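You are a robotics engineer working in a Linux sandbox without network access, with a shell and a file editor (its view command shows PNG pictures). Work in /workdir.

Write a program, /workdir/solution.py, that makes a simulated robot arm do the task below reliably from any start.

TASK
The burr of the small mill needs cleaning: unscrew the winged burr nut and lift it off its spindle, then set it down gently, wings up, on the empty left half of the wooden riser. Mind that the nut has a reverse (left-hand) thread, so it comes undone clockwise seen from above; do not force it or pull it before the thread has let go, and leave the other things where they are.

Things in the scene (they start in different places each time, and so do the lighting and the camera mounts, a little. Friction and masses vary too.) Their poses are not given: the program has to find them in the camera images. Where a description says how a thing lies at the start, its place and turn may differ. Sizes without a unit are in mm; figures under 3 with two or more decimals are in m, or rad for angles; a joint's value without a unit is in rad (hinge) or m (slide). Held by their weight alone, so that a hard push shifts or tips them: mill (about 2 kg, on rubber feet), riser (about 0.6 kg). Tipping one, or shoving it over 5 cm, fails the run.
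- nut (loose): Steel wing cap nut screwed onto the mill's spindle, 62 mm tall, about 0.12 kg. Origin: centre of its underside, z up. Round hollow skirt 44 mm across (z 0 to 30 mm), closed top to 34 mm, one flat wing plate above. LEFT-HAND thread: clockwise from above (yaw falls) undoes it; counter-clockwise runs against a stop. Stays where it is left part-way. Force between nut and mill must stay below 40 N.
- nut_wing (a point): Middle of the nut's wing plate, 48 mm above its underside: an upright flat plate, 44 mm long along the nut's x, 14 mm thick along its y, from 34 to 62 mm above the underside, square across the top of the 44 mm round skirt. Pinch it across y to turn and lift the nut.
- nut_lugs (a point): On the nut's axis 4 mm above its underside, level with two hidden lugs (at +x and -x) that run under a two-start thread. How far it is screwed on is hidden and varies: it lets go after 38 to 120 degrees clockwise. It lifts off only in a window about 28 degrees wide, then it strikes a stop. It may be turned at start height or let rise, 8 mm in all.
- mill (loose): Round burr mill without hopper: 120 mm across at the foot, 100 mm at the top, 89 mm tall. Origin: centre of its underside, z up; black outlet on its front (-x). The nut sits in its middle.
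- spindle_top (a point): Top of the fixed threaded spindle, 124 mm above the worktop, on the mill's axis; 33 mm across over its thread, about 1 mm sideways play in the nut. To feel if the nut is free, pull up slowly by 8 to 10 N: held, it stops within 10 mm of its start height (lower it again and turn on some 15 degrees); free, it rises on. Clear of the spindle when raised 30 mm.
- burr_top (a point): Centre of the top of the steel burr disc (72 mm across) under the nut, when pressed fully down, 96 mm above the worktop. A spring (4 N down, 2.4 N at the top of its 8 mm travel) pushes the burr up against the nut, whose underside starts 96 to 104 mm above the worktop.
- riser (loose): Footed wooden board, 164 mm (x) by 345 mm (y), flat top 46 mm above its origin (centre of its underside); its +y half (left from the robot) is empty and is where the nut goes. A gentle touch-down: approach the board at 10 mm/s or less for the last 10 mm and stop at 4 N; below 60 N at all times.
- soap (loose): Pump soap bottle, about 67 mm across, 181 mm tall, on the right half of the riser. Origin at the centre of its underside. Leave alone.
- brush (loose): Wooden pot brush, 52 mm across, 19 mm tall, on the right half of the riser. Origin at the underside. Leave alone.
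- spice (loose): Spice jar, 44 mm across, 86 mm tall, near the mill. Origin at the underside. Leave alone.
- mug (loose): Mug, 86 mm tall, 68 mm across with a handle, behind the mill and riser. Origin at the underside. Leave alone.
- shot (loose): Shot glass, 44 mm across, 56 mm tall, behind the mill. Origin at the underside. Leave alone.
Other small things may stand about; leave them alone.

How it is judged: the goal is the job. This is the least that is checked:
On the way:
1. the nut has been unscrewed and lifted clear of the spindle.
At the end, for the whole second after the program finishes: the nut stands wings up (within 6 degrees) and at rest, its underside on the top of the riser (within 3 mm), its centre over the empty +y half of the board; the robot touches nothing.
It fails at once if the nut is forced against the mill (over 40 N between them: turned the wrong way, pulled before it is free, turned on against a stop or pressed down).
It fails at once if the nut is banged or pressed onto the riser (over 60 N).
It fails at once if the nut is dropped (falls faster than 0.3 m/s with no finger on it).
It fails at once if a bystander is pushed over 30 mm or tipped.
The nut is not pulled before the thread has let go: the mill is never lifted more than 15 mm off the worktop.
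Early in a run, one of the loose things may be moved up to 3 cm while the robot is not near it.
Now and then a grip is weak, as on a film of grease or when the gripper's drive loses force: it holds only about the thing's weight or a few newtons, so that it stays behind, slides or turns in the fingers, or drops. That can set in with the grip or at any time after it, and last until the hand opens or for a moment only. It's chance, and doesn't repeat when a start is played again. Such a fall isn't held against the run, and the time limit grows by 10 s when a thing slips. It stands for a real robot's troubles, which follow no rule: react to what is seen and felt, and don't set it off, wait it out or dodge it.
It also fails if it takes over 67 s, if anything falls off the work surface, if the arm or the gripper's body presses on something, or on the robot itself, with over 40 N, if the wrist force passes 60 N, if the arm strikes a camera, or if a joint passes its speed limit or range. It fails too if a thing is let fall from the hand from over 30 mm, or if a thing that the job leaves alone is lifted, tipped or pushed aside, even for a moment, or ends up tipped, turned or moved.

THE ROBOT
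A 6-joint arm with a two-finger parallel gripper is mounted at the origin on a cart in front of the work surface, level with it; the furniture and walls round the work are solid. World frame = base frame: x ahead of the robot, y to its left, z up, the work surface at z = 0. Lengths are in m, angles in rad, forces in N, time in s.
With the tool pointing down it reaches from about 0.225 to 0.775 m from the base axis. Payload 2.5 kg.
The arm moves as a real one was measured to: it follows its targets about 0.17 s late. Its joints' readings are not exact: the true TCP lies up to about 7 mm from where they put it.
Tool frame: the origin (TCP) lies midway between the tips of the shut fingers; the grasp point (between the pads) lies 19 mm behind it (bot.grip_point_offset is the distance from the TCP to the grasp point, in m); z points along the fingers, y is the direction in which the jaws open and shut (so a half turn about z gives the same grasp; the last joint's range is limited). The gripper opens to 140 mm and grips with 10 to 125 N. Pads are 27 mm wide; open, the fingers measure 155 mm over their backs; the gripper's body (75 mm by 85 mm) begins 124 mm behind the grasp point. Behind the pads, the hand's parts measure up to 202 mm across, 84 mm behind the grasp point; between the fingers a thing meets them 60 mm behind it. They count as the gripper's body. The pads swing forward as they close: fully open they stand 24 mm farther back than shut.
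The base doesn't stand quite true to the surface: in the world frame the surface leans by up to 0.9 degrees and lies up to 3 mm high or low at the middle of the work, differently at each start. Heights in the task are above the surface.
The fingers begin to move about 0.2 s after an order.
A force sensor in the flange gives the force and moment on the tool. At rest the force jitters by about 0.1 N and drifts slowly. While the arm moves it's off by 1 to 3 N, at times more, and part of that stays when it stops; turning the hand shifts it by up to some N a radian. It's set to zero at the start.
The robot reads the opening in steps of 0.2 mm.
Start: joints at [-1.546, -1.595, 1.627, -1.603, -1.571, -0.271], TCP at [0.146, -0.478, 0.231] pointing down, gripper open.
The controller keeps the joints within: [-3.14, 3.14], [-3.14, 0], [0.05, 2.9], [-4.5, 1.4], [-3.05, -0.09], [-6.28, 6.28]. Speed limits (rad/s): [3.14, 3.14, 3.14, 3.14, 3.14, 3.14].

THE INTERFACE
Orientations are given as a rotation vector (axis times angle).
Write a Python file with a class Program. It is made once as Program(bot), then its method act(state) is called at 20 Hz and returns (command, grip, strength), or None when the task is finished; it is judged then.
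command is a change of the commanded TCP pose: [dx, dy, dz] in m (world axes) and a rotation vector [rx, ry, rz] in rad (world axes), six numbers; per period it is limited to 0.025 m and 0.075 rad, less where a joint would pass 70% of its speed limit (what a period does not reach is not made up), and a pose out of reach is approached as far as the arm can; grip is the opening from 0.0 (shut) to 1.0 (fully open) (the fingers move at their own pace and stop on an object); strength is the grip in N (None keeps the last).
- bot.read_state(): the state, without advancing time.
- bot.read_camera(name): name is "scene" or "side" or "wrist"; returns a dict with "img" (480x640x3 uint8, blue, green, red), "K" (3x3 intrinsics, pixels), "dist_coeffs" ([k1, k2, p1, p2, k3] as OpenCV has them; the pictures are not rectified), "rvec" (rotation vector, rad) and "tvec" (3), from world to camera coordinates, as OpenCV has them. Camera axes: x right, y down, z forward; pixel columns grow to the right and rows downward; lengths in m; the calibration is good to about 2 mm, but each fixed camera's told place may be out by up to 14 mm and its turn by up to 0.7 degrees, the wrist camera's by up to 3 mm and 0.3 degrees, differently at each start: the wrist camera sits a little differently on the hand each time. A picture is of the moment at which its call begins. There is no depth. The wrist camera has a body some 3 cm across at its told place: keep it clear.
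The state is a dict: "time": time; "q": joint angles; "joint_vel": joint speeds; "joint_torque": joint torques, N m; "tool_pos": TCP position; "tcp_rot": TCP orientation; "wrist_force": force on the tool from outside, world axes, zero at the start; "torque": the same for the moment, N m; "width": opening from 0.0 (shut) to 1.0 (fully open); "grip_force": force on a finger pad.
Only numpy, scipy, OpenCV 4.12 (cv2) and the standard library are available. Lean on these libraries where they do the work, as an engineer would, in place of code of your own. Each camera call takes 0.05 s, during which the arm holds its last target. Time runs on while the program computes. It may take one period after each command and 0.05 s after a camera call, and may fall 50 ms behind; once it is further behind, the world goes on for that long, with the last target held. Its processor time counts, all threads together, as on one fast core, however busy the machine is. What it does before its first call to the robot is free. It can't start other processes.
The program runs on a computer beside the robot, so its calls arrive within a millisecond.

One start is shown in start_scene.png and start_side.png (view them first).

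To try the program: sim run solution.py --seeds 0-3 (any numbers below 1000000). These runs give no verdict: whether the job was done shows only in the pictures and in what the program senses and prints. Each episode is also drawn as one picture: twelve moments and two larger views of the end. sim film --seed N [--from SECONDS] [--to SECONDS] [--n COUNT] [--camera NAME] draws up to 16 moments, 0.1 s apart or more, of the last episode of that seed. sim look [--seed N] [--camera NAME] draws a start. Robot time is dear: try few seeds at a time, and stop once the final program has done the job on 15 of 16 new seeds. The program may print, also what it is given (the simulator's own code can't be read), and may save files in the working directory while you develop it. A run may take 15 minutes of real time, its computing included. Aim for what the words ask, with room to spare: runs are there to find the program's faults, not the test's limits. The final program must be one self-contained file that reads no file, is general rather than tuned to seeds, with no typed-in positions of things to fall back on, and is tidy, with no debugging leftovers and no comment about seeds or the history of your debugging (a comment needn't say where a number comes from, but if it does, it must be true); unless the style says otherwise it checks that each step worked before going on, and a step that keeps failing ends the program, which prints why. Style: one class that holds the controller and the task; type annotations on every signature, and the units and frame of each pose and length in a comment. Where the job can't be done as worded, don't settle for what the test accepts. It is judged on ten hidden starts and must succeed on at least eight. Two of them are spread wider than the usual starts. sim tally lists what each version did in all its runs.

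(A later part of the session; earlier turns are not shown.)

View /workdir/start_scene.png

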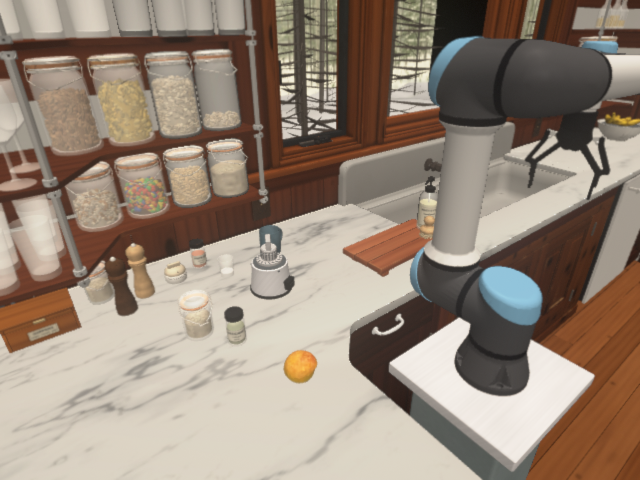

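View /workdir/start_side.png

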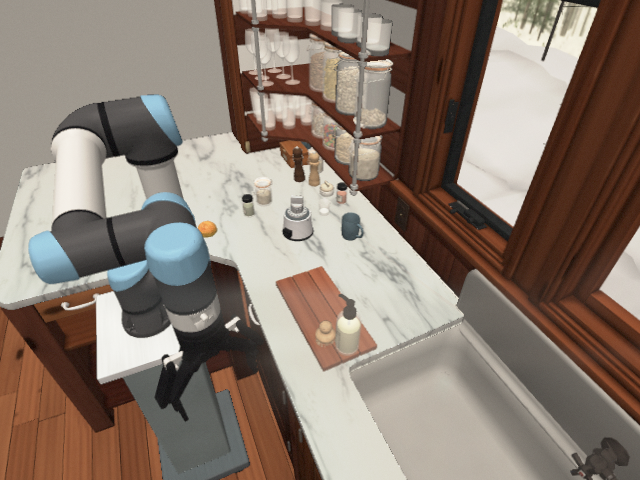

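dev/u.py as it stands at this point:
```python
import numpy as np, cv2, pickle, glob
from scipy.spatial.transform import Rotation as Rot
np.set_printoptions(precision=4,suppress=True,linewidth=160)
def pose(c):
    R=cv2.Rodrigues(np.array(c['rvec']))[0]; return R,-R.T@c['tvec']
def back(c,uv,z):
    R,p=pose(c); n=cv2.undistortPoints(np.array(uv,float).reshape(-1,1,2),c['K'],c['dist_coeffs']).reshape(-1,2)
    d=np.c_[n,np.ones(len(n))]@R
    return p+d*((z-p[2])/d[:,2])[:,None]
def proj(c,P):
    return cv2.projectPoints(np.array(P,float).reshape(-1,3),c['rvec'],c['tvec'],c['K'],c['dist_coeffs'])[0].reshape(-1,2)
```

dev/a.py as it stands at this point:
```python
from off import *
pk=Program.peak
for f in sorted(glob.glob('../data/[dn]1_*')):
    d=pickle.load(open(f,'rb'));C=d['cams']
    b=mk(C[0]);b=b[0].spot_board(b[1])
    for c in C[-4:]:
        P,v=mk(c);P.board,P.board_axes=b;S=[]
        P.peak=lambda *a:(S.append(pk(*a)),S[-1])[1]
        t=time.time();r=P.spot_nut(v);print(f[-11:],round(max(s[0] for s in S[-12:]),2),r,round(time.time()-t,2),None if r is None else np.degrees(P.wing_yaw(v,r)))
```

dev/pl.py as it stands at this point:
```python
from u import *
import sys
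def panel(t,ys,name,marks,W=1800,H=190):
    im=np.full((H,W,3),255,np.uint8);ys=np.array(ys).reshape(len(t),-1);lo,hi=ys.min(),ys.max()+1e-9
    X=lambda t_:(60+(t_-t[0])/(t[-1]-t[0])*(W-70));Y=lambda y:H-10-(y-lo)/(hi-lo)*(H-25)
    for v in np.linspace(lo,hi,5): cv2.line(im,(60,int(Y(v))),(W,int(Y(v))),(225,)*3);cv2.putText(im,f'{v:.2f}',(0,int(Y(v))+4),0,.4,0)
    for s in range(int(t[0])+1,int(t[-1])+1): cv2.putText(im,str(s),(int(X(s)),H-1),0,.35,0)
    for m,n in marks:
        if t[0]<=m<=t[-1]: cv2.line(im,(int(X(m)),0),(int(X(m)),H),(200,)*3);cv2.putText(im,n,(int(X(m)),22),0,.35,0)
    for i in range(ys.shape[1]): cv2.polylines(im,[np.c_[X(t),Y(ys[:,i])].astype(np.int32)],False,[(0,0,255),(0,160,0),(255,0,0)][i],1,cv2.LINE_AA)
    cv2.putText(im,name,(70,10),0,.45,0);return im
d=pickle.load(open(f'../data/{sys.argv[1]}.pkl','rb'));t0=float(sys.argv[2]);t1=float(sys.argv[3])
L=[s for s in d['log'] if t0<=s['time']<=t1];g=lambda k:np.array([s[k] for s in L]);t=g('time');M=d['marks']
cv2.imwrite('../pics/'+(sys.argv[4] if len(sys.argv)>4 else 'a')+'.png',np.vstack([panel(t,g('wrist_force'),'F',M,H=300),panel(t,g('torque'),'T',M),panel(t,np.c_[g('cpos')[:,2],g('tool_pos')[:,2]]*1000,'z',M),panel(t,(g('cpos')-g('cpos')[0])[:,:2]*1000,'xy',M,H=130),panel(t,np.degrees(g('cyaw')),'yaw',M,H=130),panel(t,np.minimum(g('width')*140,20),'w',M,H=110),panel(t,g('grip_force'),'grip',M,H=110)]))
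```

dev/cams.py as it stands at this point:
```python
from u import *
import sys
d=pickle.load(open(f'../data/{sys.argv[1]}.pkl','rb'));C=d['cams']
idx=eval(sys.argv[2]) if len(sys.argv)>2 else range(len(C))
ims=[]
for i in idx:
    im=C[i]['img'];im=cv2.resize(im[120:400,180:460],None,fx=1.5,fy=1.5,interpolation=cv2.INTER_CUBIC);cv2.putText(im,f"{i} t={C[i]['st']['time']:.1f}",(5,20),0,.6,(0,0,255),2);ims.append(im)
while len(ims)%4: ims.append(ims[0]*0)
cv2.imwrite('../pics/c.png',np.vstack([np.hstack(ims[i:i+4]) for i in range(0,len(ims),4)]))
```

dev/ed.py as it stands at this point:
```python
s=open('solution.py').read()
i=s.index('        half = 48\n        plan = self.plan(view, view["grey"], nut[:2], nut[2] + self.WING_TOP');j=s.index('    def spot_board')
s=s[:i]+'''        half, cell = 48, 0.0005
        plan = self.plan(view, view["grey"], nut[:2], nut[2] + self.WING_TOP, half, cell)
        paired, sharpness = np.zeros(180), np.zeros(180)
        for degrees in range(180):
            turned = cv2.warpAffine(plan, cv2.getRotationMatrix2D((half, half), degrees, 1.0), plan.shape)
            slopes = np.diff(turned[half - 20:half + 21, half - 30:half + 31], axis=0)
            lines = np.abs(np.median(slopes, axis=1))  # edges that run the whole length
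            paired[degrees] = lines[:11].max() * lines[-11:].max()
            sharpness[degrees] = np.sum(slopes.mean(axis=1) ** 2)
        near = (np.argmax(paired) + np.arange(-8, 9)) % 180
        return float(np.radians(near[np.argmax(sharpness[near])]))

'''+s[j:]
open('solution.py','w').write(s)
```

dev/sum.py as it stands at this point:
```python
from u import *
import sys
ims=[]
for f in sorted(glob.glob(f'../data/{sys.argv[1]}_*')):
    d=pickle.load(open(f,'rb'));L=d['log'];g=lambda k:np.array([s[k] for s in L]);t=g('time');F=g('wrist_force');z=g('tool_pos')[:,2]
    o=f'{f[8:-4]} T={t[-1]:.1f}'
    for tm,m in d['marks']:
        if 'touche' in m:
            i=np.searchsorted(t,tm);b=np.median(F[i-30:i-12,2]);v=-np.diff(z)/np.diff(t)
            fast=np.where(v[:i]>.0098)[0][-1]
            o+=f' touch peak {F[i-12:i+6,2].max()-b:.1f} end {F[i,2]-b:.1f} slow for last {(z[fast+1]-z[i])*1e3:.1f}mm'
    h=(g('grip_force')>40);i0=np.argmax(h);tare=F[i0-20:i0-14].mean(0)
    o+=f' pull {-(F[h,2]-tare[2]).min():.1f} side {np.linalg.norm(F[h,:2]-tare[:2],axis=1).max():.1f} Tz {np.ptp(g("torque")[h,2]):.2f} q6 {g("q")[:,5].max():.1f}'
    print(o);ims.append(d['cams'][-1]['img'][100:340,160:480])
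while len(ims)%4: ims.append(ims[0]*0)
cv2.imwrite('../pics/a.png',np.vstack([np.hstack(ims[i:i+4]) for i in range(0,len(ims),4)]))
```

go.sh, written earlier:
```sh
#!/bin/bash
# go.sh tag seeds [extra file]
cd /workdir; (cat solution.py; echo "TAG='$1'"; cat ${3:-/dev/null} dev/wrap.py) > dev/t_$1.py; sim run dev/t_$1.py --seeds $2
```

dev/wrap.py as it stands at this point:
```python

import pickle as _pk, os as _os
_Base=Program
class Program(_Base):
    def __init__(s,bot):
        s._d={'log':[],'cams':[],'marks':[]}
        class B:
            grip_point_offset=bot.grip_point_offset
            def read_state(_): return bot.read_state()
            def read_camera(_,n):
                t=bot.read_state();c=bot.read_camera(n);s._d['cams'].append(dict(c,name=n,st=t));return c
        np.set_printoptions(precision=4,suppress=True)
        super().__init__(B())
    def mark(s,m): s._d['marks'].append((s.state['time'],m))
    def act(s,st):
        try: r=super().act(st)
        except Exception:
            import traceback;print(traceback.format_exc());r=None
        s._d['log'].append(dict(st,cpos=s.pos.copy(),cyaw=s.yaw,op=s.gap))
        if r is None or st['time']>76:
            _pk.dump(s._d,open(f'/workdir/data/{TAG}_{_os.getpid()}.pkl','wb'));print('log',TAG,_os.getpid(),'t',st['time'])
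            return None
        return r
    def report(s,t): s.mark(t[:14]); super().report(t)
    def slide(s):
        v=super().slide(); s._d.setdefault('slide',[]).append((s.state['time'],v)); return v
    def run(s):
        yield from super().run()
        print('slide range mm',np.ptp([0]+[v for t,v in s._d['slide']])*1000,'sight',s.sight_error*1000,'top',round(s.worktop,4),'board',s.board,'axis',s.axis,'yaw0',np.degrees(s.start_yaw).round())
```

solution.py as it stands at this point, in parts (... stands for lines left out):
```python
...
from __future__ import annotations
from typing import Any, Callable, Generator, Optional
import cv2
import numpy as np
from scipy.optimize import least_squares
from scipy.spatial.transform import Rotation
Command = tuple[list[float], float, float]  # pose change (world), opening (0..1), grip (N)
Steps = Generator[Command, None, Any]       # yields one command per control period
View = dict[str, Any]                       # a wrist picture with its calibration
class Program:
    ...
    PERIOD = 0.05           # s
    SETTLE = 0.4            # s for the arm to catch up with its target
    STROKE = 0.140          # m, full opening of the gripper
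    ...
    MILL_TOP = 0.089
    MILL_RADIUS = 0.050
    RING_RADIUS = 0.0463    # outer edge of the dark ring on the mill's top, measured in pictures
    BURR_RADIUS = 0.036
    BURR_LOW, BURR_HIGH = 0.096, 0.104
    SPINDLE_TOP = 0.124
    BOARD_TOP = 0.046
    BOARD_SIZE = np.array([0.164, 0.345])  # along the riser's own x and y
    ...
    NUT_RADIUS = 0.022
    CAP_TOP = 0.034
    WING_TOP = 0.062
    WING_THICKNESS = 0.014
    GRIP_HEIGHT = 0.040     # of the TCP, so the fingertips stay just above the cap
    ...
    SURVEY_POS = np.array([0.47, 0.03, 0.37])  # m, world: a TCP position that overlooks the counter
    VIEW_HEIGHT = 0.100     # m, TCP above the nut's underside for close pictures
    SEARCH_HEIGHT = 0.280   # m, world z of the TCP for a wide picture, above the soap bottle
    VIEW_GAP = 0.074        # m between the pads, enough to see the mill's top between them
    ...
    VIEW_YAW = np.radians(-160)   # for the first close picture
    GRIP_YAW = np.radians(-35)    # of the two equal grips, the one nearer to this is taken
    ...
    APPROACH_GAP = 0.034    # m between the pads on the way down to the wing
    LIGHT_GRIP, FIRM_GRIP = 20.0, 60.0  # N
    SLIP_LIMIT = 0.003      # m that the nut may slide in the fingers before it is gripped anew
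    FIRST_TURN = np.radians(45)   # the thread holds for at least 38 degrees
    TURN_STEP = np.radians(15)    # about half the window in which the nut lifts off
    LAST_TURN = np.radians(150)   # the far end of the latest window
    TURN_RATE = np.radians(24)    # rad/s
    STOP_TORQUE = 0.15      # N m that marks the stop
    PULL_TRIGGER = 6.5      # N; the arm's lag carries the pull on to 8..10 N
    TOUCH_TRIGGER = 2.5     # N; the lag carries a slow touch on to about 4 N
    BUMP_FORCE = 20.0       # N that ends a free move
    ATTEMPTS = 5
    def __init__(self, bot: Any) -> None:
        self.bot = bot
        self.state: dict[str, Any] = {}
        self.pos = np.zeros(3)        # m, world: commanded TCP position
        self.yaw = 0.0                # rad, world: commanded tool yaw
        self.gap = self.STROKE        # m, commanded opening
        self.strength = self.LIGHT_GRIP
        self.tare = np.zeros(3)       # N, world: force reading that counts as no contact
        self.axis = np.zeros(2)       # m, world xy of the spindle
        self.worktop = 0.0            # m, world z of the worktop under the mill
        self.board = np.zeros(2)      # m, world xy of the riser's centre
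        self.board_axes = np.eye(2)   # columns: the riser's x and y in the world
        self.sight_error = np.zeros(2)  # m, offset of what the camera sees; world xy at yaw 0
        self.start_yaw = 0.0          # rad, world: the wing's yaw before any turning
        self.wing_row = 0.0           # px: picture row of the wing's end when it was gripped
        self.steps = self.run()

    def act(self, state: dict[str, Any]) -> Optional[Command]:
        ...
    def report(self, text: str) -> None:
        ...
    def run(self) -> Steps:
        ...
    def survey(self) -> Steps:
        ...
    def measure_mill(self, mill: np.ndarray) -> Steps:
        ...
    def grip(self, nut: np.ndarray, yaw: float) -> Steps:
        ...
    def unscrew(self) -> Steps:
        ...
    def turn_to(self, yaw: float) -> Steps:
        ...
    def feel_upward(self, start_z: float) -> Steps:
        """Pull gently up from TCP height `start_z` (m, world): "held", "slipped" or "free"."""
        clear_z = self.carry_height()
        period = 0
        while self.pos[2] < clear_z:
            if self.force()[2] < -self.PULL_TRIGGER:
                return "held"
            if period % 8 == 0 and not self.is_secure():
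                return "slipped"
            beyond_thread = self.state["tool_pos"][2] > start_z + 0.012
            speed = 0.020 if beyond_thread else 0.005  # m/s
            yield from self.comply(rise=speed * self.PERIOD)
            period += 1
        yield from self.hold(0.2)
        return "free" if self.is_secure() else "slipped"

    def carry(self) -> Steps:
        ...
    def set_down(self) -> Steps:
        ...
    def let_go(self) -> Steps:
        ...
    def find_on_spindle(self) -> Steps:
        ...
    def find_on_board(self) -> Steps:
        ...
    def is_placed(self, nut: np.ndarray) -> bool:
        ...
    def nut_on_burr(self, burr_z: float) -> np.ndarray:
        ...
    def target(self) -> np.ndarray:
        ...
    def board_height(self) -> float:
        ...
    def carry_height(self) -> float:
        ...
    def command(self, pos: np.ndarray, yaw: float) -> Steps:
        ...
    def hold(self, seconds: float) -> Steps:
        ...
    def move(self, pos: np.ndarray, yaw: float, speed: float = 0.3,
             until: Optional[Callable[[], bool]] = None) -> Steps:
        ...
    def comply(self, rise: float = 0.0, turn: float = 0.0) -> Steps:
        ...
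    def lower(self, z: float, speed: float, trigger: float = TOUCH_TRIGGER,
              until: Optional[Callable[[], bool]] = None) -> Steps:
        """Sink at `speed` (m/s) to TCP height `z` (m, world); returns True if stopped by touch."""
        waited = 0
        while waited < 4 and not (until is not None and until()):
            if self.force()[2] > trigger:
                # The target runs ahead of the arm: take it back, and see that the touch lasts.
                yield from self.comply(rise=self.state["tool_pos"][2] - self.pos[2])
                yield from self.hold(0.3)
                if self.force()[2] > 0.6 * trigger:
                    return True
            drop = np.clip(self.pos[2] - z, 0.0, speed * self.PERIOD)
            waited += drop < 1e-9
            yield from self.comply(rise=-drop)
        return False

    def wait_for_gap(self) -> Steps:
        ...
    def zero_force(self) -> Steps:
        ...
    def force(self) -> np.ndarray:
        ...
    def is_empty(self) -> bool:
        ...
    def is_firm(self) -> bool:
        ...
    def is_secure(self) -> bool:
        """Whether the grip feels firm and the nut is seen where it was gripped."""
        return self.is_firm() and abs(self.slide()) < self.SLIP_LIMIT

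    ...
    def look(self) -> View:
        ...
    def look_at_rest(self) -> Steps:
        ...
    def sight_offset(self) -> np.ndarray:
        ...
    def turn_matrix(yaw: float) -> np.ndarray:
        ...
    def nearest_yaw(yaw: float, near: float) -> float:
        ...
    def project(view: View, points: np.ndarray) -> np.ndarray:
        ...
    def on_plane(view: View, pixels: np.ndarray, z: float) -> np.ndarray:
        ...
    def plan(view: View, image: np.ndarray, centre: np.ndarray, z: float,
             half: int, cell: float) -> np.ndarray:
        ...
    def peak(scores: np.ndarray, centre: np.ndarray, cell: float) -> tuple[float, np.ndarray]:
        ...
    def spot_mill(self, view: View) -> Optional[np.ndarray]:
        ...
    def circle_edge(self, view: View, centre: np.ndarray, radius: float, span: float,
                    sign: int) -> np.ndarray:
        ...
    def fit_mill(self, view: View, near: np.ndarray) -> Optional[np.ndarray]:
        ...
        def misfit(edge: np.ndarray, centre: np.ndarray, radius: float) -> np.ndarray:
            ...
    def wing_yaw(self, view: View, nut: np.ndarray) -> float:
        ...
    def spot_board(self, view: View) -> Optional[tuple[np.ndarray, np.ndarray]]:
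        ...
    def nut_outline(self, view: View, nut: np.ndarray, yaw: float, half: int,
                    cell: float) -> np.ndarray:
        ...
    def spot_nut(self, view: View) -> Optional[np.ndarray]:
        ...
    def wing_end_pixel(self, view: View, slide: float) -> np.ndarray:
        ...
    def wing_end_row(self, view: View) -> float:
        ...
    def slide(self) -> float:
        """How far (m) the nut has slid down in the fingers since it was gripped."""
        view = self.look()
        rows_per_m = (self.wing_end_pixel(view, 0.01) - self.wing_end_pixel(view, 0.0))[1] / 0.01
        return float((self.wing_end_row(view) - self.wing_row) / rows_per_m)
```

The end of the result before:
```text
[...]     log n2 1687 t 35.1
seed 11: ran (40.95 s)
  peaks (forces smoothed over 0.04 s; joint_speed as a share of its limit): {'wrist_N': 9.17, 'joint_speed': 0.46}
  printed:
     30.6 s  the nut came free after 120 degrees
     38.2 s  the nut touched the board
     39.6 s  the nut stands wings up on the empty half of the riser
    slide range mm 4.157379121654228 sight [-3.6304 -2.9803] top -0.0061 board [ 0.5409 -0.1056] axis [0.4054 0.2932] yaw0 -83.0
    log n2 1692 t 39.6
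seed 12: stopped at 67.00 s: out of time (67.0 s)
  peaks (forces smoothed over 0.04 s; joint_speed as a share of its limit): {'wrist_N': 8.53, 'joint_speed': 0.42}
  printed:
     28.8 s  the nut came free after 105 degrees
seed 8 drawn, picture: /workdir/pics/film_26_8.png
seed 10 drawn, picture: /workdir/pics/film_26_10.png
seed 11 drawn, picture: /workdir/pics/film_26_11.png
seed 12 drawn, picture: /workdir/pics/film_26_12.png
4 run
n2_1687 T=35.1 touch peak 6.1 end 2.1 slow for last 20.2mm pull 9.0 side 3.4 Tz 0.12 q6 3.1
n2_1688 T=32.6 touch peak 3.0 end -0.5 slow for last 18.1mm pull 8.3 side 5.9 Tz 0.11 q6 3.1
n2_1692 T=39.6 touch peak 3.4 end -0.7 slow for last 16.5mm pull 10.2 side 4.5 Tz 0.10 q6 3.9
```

```bash
cd /workdir/dev; sed -i "s/st\['time'\]>76/st['time']>66.5/" wrap.py; cat > a.py <<'E'
from u import *
for f in('n2_1688','n2_1692','n2_1687'):
    d=pickle.load(open(f'../data/{f}.pkl','rb'));L=d['log'];t=[m[0] for m in d['marks'] if 'touche' in m[1]][0]
    print(f,[(round(a,1),round(b*1e3,1)) for a,b in d['slide']][-8:])
    for s in L:
        if t-1.8<s['time']<t+.1 and f!='n2_1687' or t-.6<s['time']<t+.1: print('  %.2f %.2f %.2f F %.1f g %.0f w %.1f'%(s['time'],s['cpos'][2]*1e3,s['tool_pos'][2]*1e3,s['wrist_force'][2],s['grip_force'],s['width']*140))
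E
python3 a.py; python3 pl.py n2_1692 22 40 b
```

View /workdir/pics/b.png

View /workdir/pics/film_26_12.png

```text
n2_1688 [(20.1, 0.1), (20.5, 0.1), (20.9, 0.1), (21.4, 0.1), (21.9, 0.0), (22.3, 0.0), (22.9, -0.0), (25.9, 0.0)]
  29.55 88.36 89.08 F -1.0 g 44 w 12.1
  29.60 88.16 88.88 F -1.0 g 44 w 12.1
  29.65 87.96 88.69 F -0.7 g 44 w 12.1
  29.70 87.76 88.48 F -0.6 g 44 w 12.1
  29.75 87.56 88.27 F -1.1 g 44 w 12.1
  29.80 87.36 88.07 F -0.9 g 44 w 12.1
  29.85 87.16 87.86 F -0.8 g 44 w 12.1
  29.90 86.96 87.67 F -0.6 g 44 w 12.1
  29.95 87.51 87.51 F 2.0 g 44 w 12.1
  30.00 87.51 87.48 F 3.2 g 44 w 12.1
  30.05 87.51 87.48 F 2.5 g 44 w 12.1
  30.10 87.51 87.50 F 1.2 g 44 w 12.1
  30.15 87.51 87.52 F 0.4 g 44 w 12.1
  30.20 87.51 87.52 F 0.6 g 44 w 12.1
  30.25 87.51 87.53 F 0.5 g 44 w 12.1
  30.30 87.31 87.53 F 0.4 g 44 w 12.1
  30.35 87.11 87.54 F 0.4 g 44 w 12.1
  30.40 86.91 87.51 F 1.3 g 44 w 12.1
  30.45 87.49 87.49 F 2.8 g 44 w 12.1
  30.50 87.49 87.44 F 3.9 g 44 w 12.1
  30.55 87.49 87.47 F 3.2 g 44 w 12.1
  30.60 87.49 87.50 F 1.4 g 44 w 12.1
  30.65 87.49 87.51 F 0.6 g 44 w 12.1
  30.70 87.49 87.51 F 0.3 g 44 w 12.1
  30.75 87.49 87.52 F 0.4 g 44 w 12.1
  30.80 87.29 87.51 F 0.3 g 44 w 12.1
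  30.85 87.09 87.52 F 0.5 g 44 w 12.1
  30.90 86.89 87.50 F 1.1 g 44 w 12.1
  30.95 87.48 87.48 F 3.1 g 44 w 12.1
  31.00 87.48 87.46 F 3.9 g 44 w 12.1
  31.05 87.48 87.47 F 2.7 g 44 w 12.1
  31.10 87.48 87.47 F 1.3 g 44 w 12.1
  31.15 87.48 87.50 F 0.6 g 44 w 12.1
  31.20 87.48 87.50 F 0.4 g 44 w 12.1
  31.25 87.48 87.50 F 0.3 g 44 w 12.1
  31.30 87.48 87.51 F 0.4 g 44 w 12.1
  31.35 87.48 87.51 F 0.3 g 44 w 12.1
  31.40 87.48 87.50 F 0.6 g 44 w 12.1
n2_1692 [(27.9, 1.2), (28.4, 1.2), (28.8, 1.2), (29.2, 1.1), (29.7, 1.2), (30.1, 1.1), (30.6, 1.2), (33.2, 1.3)]
  36.50 85.02 85.71 F -1.3 g 66 w 11.3
  36.55 84.82 85.50 F -1.2 g 66 w 11.3
  36.60 84.62 85.31 F -1.2 g 66 w 11.3
  36.65 84.42 85.11 F -1.0 g 66 w 11.3
  36.70 84.22 84.90 F -1.0 g 66 w 11.3
  36.75 84.02 84.71 F -1.1 g 66 w 11.3
  36.80 83.82 84.51 F -1.3 g 66 w 11.3
  36.85 83.62 84.31 F 0.4 g 66 w 11.3
  36.90 84.24 84.24 F 2.5 g 66 w 11.3
  36.95 84.24 84.18 F 4.2 g 66 w 11.3
  37.00 84.24 84.21 F 3.4 g 66 w 11.3
  37.05 84.24 84.25 F 1.9 g 66 w 11.3
  37.10 84.24 84.26 F 1.0 g 66 w 11.3
  37.15 84.24 84.28 F 0.8 g 66 w 11.3
  37.20 84.24 84.28 F 0.4 g 66 w 11.3
  37.25 84.04 84.28 F 0.4 g 66 w 11.3
  37.30 83.84 84.28 F 0.3 g 66 w 11.3
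  37.35 83.64 84.27 F 1.5 g 66 w 11.3
  37.40 84.22 84.22 F 3.0 g 66 w 11.3
  37.45 84.22 84.19 F 4.8 g 66 w 11.3
  37.50 84.22 84.20 F 3.5 g 66 w 11.3
  37.55 84.22 84.24 F 1.8 g 66 w 11.3
  37.60 84.22 84.26 F 1.1 g 66 w 11.3
  37.65 84.22 84.26 F 0.8 g 66 w 11.3
  37.70 84.22 84.26 F 0.4 g 66 w 11.3
  37.75 84.02 84.28 F 0.6 g 66 w 11.3
  37.80 83.82 84.27 F 0.3 g 66 w 11.3
  37.85 83.62 84.26 F 1.4 g 66 w 11.3
  37.90 84.22 84.22 F 3.2 g 66 w 11.3
  37.95 84.22 84.18 F 4.7 g 66 w 11.3
  38.00 84.22 84.20 F 3.8 g 66 w 11.3
  38.05 84.22 84.23 F 1.9 g 66 w 11.3
  38.10 84.22 84.24 F 1.1 g 66 w 11.3
  38.15 84.22 84.26 F 0.8 g 66 w 11.3
  38.20 84.22 84.27 F 0.4 g 66 w 11.3
  38.25 84.22 84.27 F 0.6 g 66 w 11.3
  38.30 84.22 84.27 F 0.3 g 66 w 11.3
n2_1687 [(23.5, -0.1), (23.9, -0.0), (24.4, -0.1), (24.9, -0.0), (25.3, -0.1), (25.8, -0.1), (26.4, -0.1), (28.8, 0.0)]
  33.20 86.87 87.59 F -1.1 g 66 w 11.3
  33.25 86.67 87.38 F -0.9 g 66 w 11.3
  33.30 86.47 87.17 F -1.1 g 66 w 11.3
  33.35 86.27 86.98 F 0.7 g 66 w 11.3
  33.40 86.90 86.90 F 3.2 g 66 w 11.3
  33.45 86.90 86.88 F 5.1 g 66 w 11.3
  33.50 86.90 86.88 F 3.7 g 66 w 11.3
  33.55 86.90 86.92 F 2.4 g 66 w 11.3
  33.60 86.90 86.94 F 1.7 g 66 w 11.3
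  33.65 86.90 86.96 F 1.3 g 66 w 11.3
  33.70 86.90 86.97 F 1.0 g 66 w 11.3
  33.75 86.90 86.96 F 1.1 g 66 w 11.3
  33.80 86.90 86.96 F 1.3 g 66 w 11.3
```

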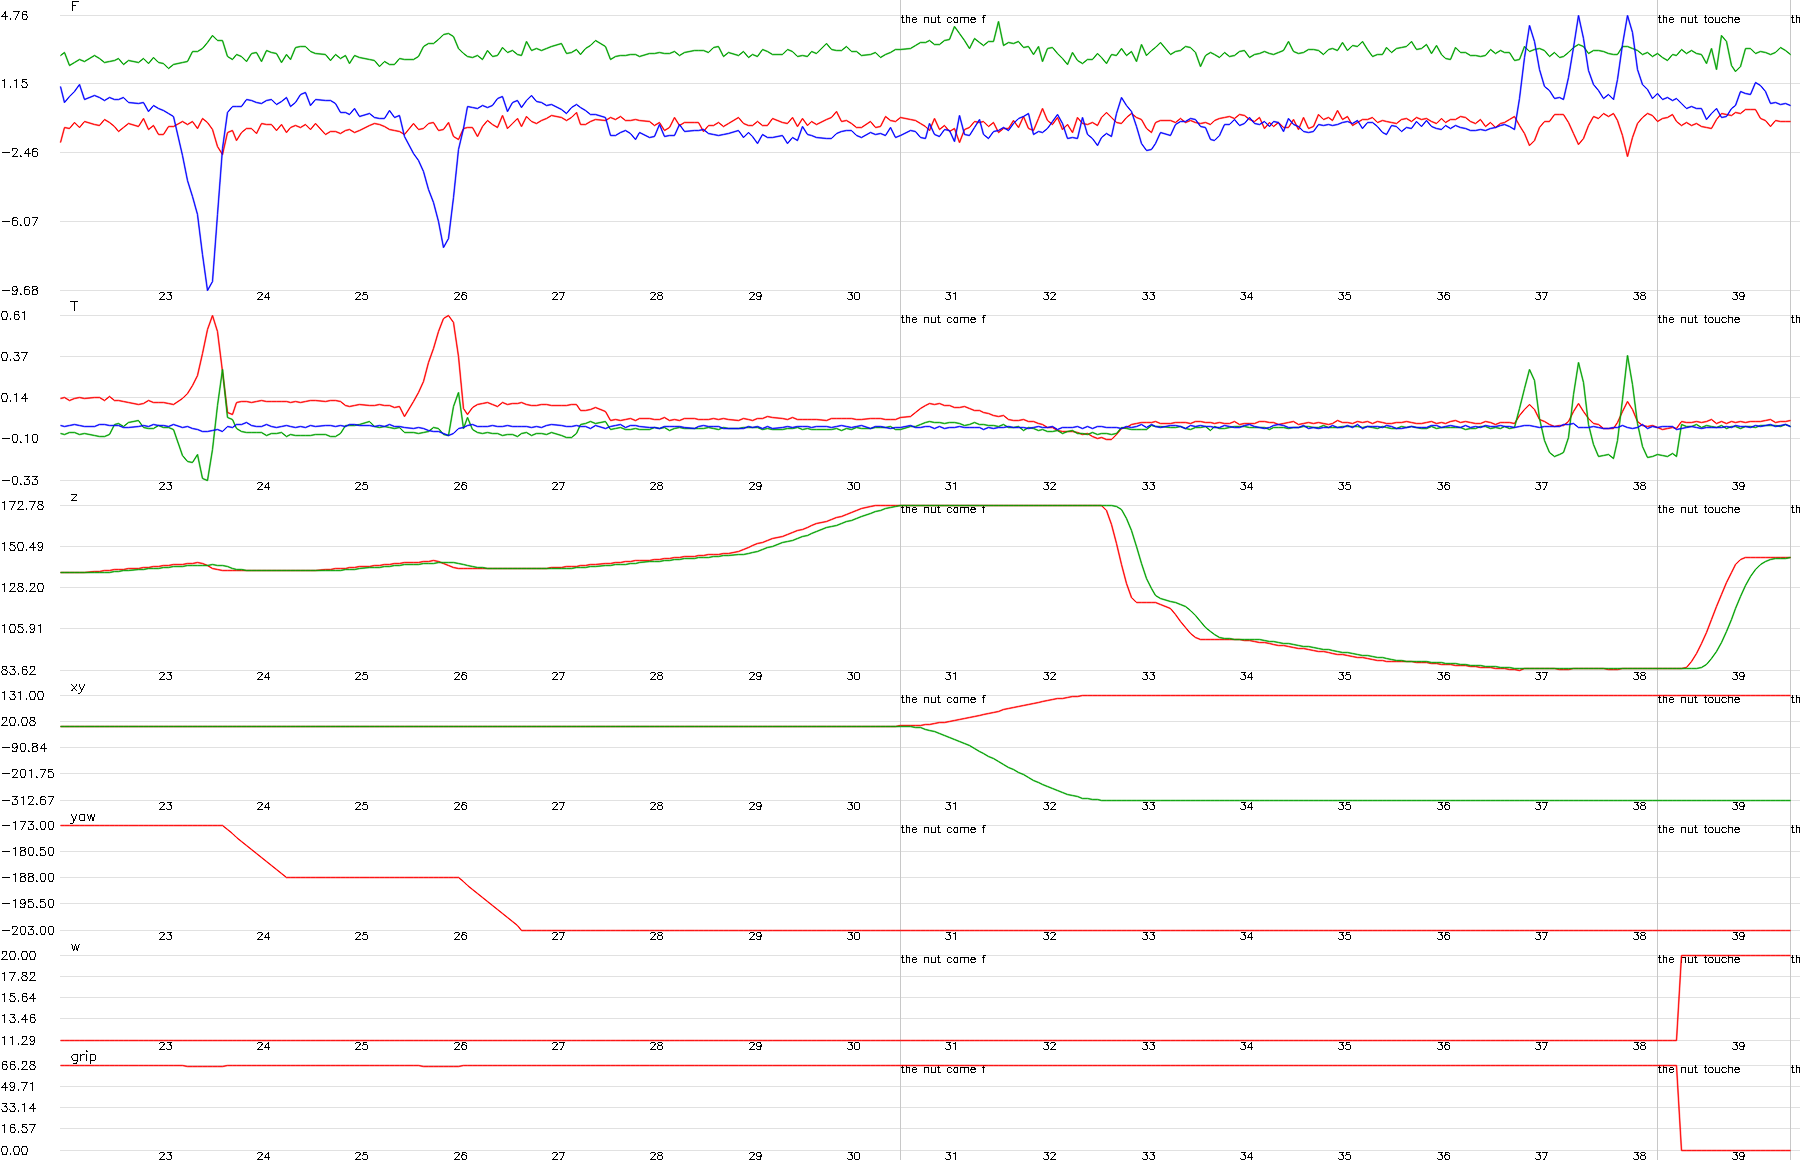

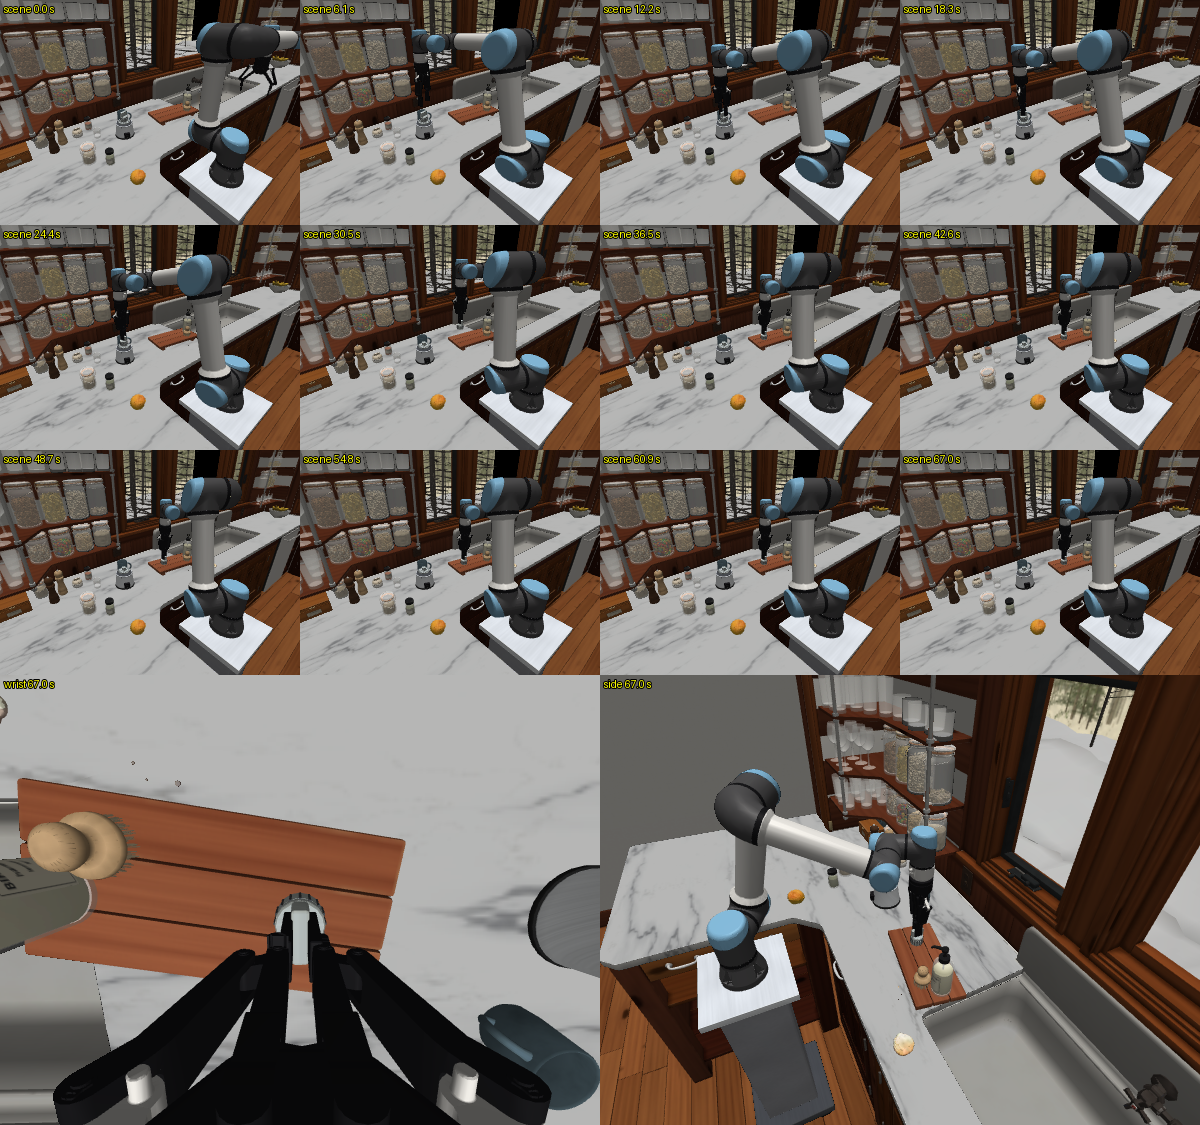

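```bash
cd /workdir/dev; cat > a.py <<'E'
from u import *
for f in('n2_1688','n2_1692'):
    d=pickle.load(open(f'../data/{f}.pkl','rb'));L=d['log']
    print(f,[(round(a,1),round(b*1e3,1)) for a,b in d['slide']])
    p=None
    for s in L:
        k=round(s['grip_force']/3)
        if k!=p: print('  %.2f g %.0f w %.1f'%(s['time'],s['grip_force'],s['width']*140))
        p=k
E
python3 a.py; python3 pl.py n2_1692 10 24 b; python3 cams.py n2_1692 "range(1,13)"
```

View /workdir/pics/b.png

View /workdir/pics/c.png

```text
n2_1688 [(16.3, 0.1), (16.8, 0.0), (17.2, 0.0), (18.7, 0.1), (19.1, 0.1), (19.6, 0.1), (20.1, 0.1), (20.5, 0.1), (20.9, 0.1), (21.4, 0.1), (21.9, 0.0), (22.3, 0.0), (22.9, -0.0), (25.9, 0.0)]
  0.00 g 0 w 140.0
  13.50 g 25 w 13.0
  13.80 g 66 w 11.1
  21.80 g 59 w 11.5
  21.85 g 46 w 12.0
  31.55 g 0 w 22.1
n2_1692 [(15.4, -2.8), (15.8, -2.8), (16.3, -2.8), (17.6, -2.7), (18.1, -2.7), (18.6, -2.8), (19.9, -2.3), (20.4, -2.2), (20.9, -2.2), (22.2, -1.1), (22.7, -1.1), (23.1, -1.1), (24.6, 0.1), (25.1, 0.2), (25.5, 0.1), (27.0, 1.2), (27.4, 1.2), (27.9, 1.2), (28.4, 1.2), (28.8, 1.2), (29.2, 1.1), (29.7, 1.2), (30.1, 1.1), (30.6, 1.2), (33.2, 1.3)]
  0.00 g 0 w 140.0
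  12.60 g 25 w 13.0
  12.90 g 66 w 11.3
  38.50 g 0 w 21.2
```

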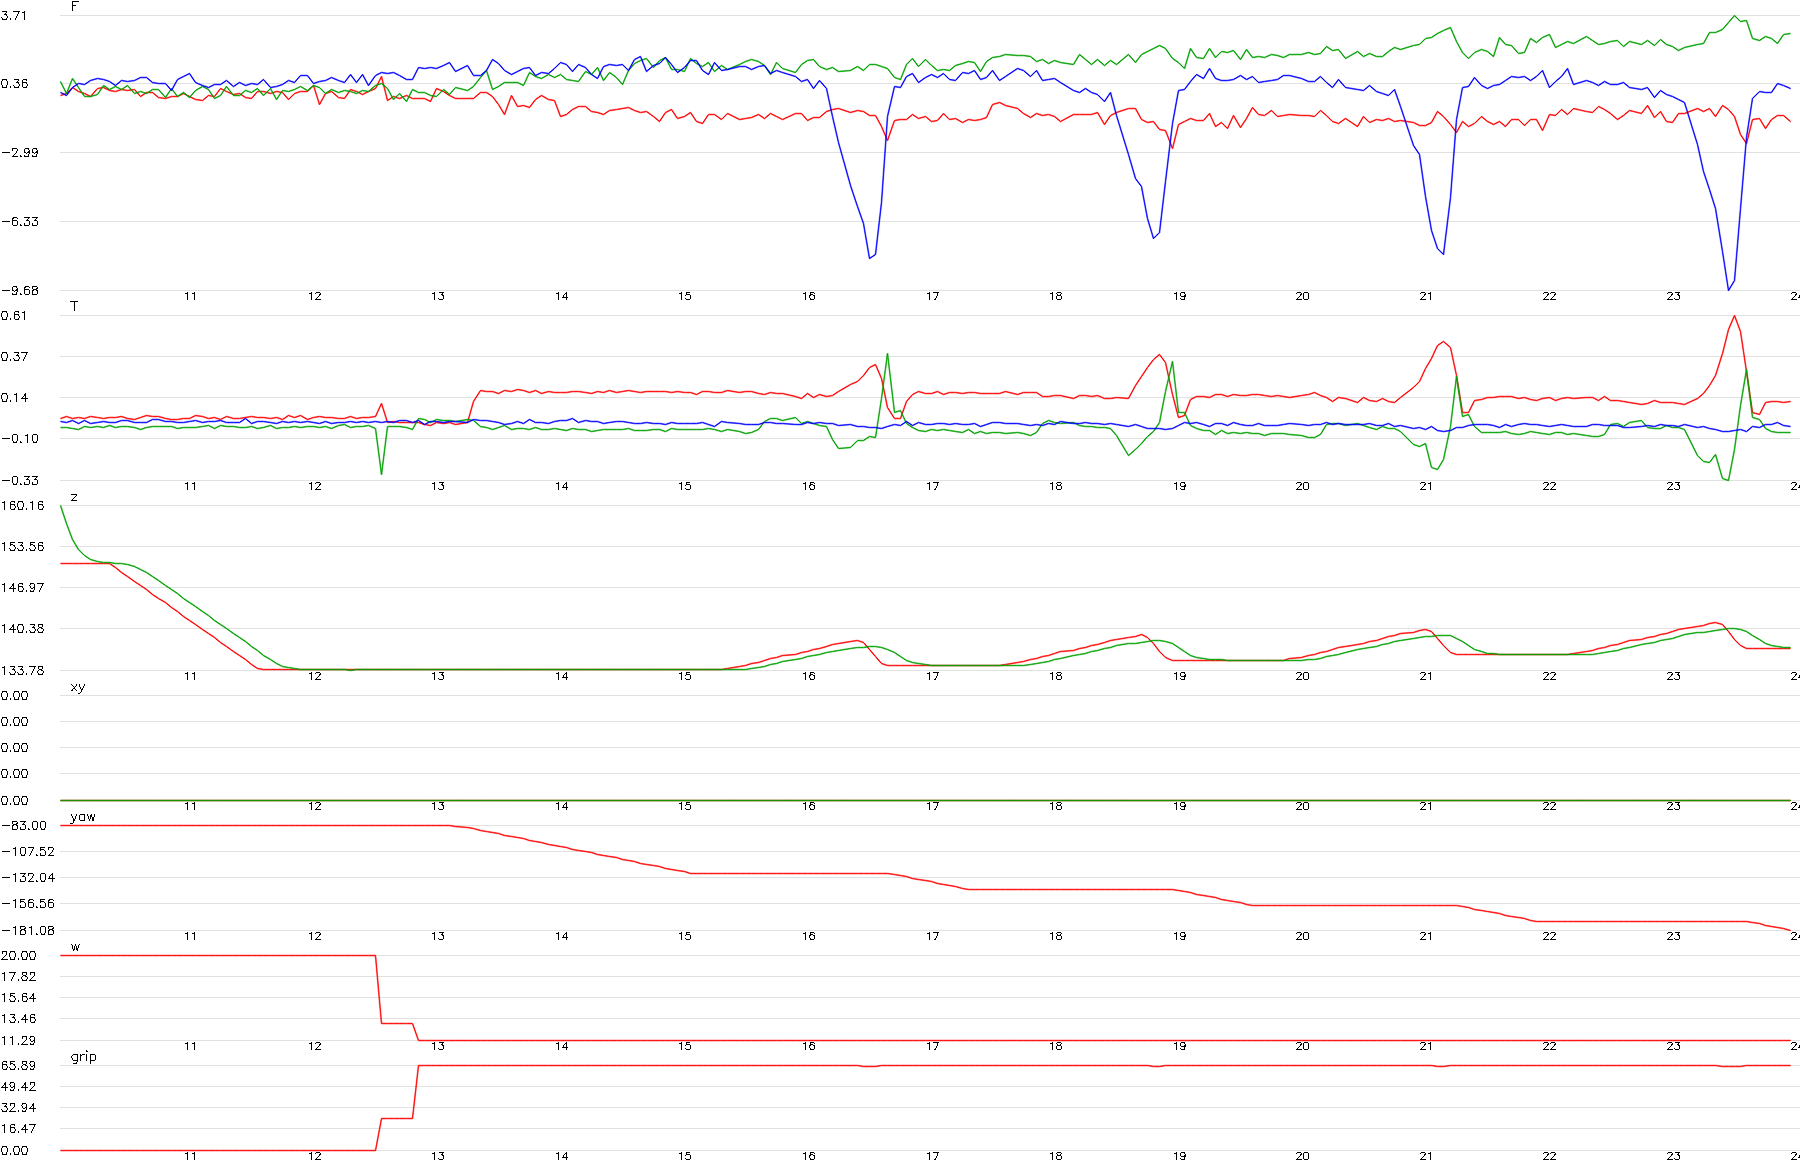

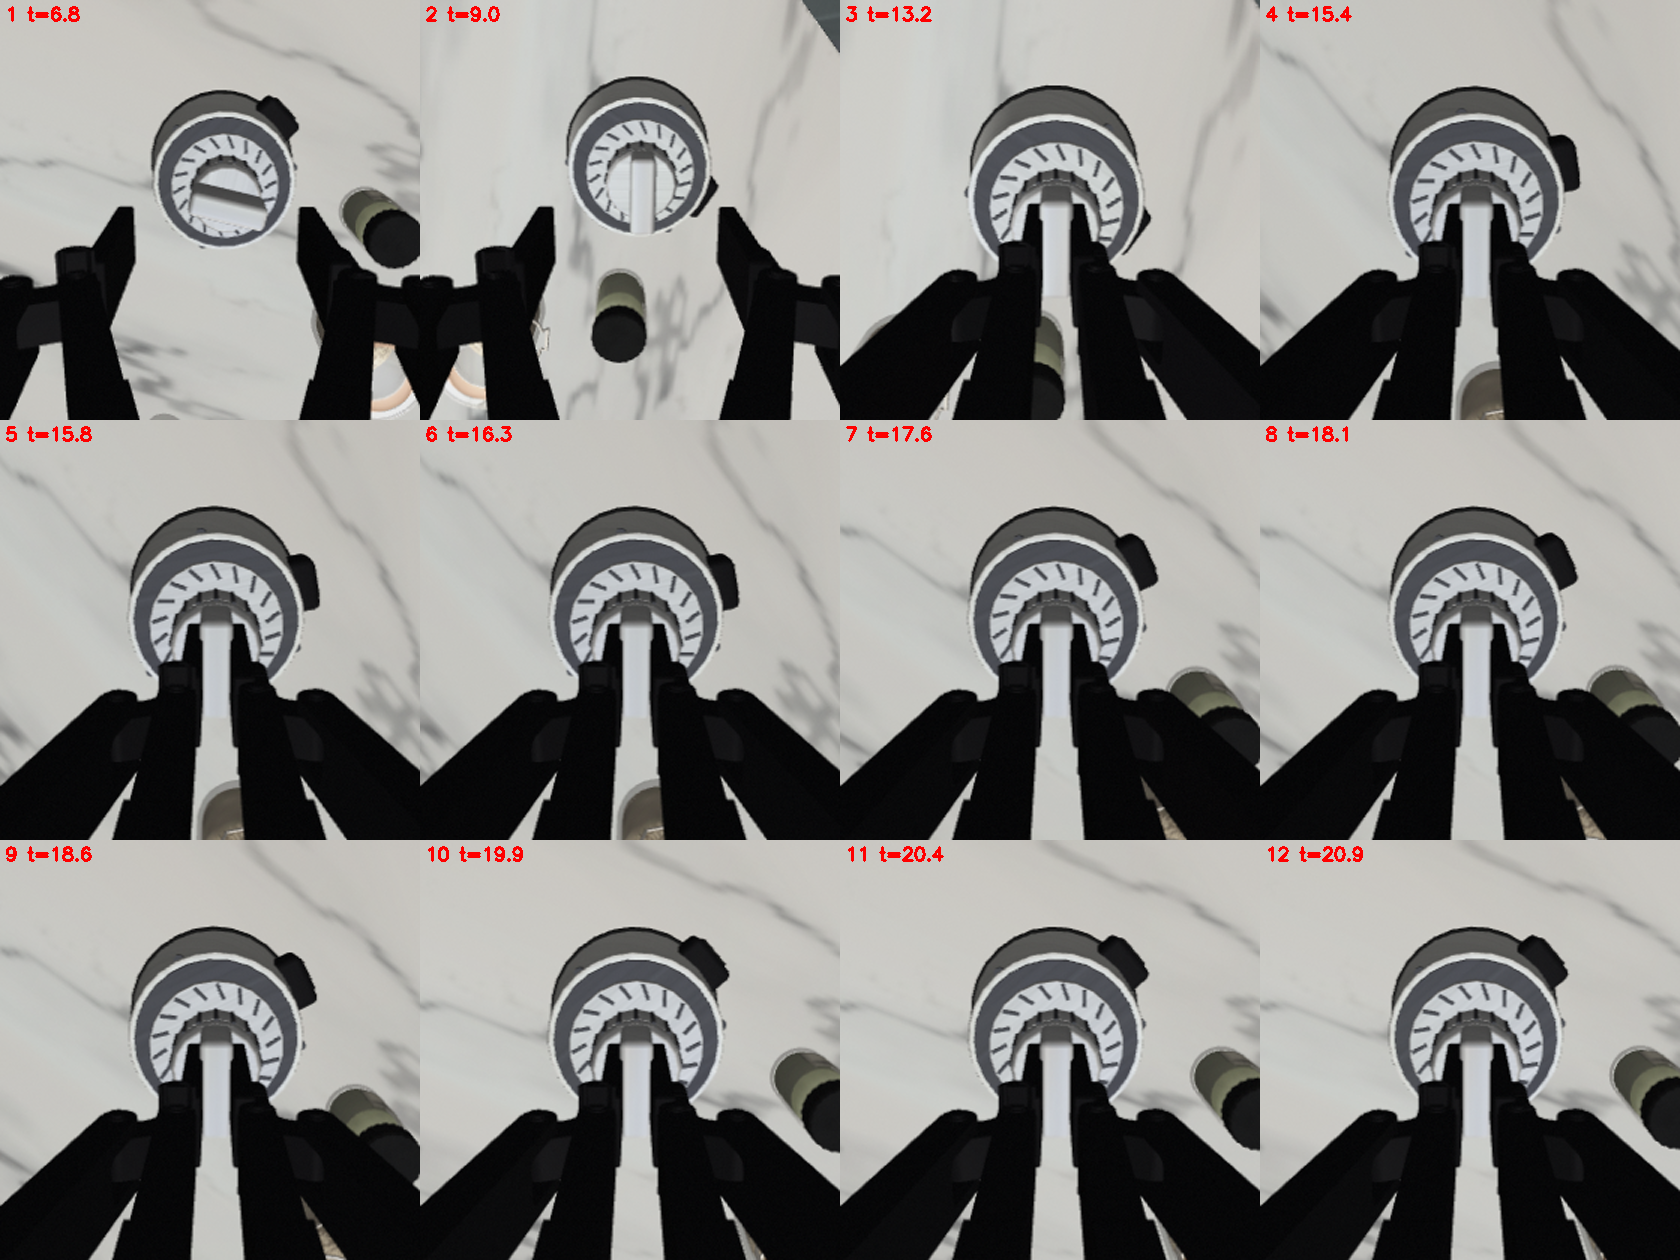

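```bash
cd /workdir; cat > dev/ed.py <<'E'
s=open('solution.py').read()
def rep(a,b):
    global s
    assert s.count(a)==1,a
    s=s.replace(a,b)
rep('''        waited = 0
''','''        waited, last_touch = 0, np.inf
''')
rep('''                # The target runs ahead of the arm: take it back, and see that the touch lasts.
                yield from self.comply(rise=self.state["tool_pos"][2] - self.pos[2])
                yield from self.hold(0.3)
                if self.force()[2] > 0.6 * trigger:
                    return True
''','''                # The target runs ahead of the arm: take most of that back. A real touch
                # then lasts, or comes again at the same height.
                touch = self.state["tool_pos"][2]
                yield from self.comply(rise=touch - 0.00015 - self.pos[2])
                yield from self.hold(0.3)
                if self.force()[2] > 0.6 * trigger or last_touch - touch < 0.001:
                    return True
                last_touch = touch
''')
rep('''        period = 0
        while self.pos[2] < clear_z:''','''        self.wing_row = self.wing_end_row(self.look())  # anew, as highlights shift with the yaw
        period = 1
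        while self.pos[2] < clear_z:''')
rep("# px: picture row of the wing's end when it was gripped","# px: picture row of the held wing's end, to tell a slide by")
rep("the nut is seen where it was gripped","the nut is seen at its place in the fingers")
rep("has slid down in the fingers since it was gripped.","has slid down in the fingers since wing_row was noted.")
open('solution.py','w').write(s)
E
python3 dev/ed.py
cat > dev/f1.py <<'E'

_B0=Program
class Program(_B0):
    """test only: fingers barely touch during the Nth pull, with the grip force still reading firm"""
    _k=0;_loose=False;_done=False
    def feel_upward(s,z):
        s._k+=1; s._z=z
        return (yield from super().feel_upward(z))
    def act(s,st):
        if s._loose: st=dict(st,grip_force=66.,width=.08) if s.gap==0 else st
        r=super().act(st)
        if r and not s._done and s._k and COND(s): s._loose=s._done=True;print('LOOSE',st['time'],s.pos[2]-s._z)
        if s.gap>0: s._loose=False
        if r and s._loose: r=(r[0],.0152/.14,r[2])
        return r
E
(echo "COND=lambda s:s._k==2"; cat dev/f1.py) > dev/xa.py
(echo "COND=lambda s:s.pos[2]>s._z+.016"; cat dev/f1.py) > dev/xb.py
cat > dev/xc.py <<'E'

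_B0=Program
class Program(_B0):
    """test only: turn straight past the window into the stop"""
    FIRST_TURN=np.radians(150)
E
cat > dev/xd.py <<'E'

_B0=Program
class Program(_B0):
    """test only: first carry goes to the midline and the nut is lost 15 mm above the board"""
    _first=True;_n=0
    def target(s): return super().target()-s.board_axes[:,1]*(.075 if s._first and s._n<8 else 0)
    def act(s,st):
        r=super().act(st)
        if r and s.gap==0 and s._n<8 and (s._n or s.pos[2]<s.board_height()+.055): s._n+=1;r=(r[0],.017/.14,r[2])
        return r
E
dev/go.sh fa 12 dev/xa.py; dev/go.sh fb 6 dev/xb.py; dev/go.sh fc 6 dev/xc.py; dev/go.sh fd 6 dev/xd.py; cd dev; python3 sum.py 'f?'
```

```text
seed 12: ran (45.1 s)
  peaks (forces smoothed over 0.04 s; joint_speed as a share of its limit): {'wrist_N': 8.75, 'joint_speed': 0.42}
  printed:
    LOOSE 17.9 0.0009265274309379901
     18.8 s  the grip gave way on the spindle
     21.1 s  the nut is not in its place yet: gripping it anew
     35.8 s  the nut came free after 105 degrees
     42.4 s  the nut touched the board
     43.8 s  the nut stands wings up on the empty half of the riser
    slide range mm 4.015624828795535 sight [-0.3997 -0.3837] top 0.0025 board [ 0.5659 -0.2306] axis [0.5971 0.1761] yaw0 -75.0
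    log fa 1868 t 43.75
seed 12 drawn, picture: /workdir/pics/film_27_12.png
1 run
seed 6: ran (43.25 s)
  peaks (forces smoothed over 0.04 s; joint_speed as a share of its limit): {'wrist_N': 3.53, 'joint_speed': 0.45}
  printed:
    LOOSE 18.85 0.016000000000000014
     19.4 s  the grip gave way on the spindle
     23.6 s  the nut is not in its place yet: gripping it anew
     32.5 s  the nut came free after 45 degrees
     40.5 s  the nut touched the board
     41.9 s  the nut stands wings up on the empty half of the riser
    slide range mm 19.990475088240203 sight [-1.6388 -1.9148] top 0.0065 board [ 0.5209 -0.2306] axis [0.4697 0.2673] yaw0 -64.0
    log fb 1890 t 41.9
seed 6 drawn, picture: /workdir/pics/film_28_6.png
1 run
seed 6: ran (42.3 s)
  peaks (forces smoothed over 0.04 s; joint_speed as a share of its limit): {'wrist_N': 3.31, 'joint_speed': 0.45}
  printed:
     16.9 s  the nut met its stop: turning back into the window
     18.6 s  the grip gave way on the spindle
     20.6 s  the nut is not in its place yet: gripping it anew
     25.8 s  the nut met its stop: turning back into the window
     31.6 s  the nut came free after 57 degrees
     39.6 s  the nut touched the board
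     41.0 s  the nut stands wings up on the empty half of the riser
    slide range mm 0.16018821348520618 sight [-1.6388 -1.9148] top 0.0065 board [ 0.5209 -0.2306] axis [0.4697 0.2674] yaw0 -64.0
    log fc 1912 t 40.95
seed 6 drawn, picture: /workdir/pics/film_29_6.png
1 run
seed 6: ran (40.6 s)
  peaks (forces smoothed over 0.04 s; joint_speed as a share of its limit): {'wrist_N': 13.04, 'joint_speed': 0.45}
  printed:
     20.2 s  the nut came free after 45 degrees
     26.1 s  the nut touched the board
     27.9 s  the nut is not in its place yet: gripping it anew
     37.9 s  the nut touched the board
     39.2 s  the nut stands wings up on the empty half of the riser
    slide range mm 0.1409707838713152 sight [-1.6388 -1.9148] top 0.0065 board [ 0.5209 -0.2306] axis [0.4696 0.2674] yaw0 -64.0
    log fd 1935 t 39.25
seed 6 drawn, picture: /workdir/pics/film_30_6.png
1 run
fa_1868 T=43.8 touch peak 5.0 end 2.3 slow for last 16.6mm pull 9.1 side 3.5 Tz 0.08 q6 3.2
fb_1890 T=41.9 touch peak 5.4 end 3.3 slow for last 19.9mm pull 4.1 side 3.4 Tz 0.12 q6 3.1
fc_1912 T=41.0 touch peak 5.0 end 3.2 slow for last 20.1mm pull 3.6 side 4.6 Tz 0.45 q6 3.1
fd_1935 T=39.2 touch peak 15.3 end 3.8 slow for last 8.0mm touch peak 6.0 end 3.1 slow for last 19.4mm pull 4.1 side 3.7 Tz 0.12 q6 3.1
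```

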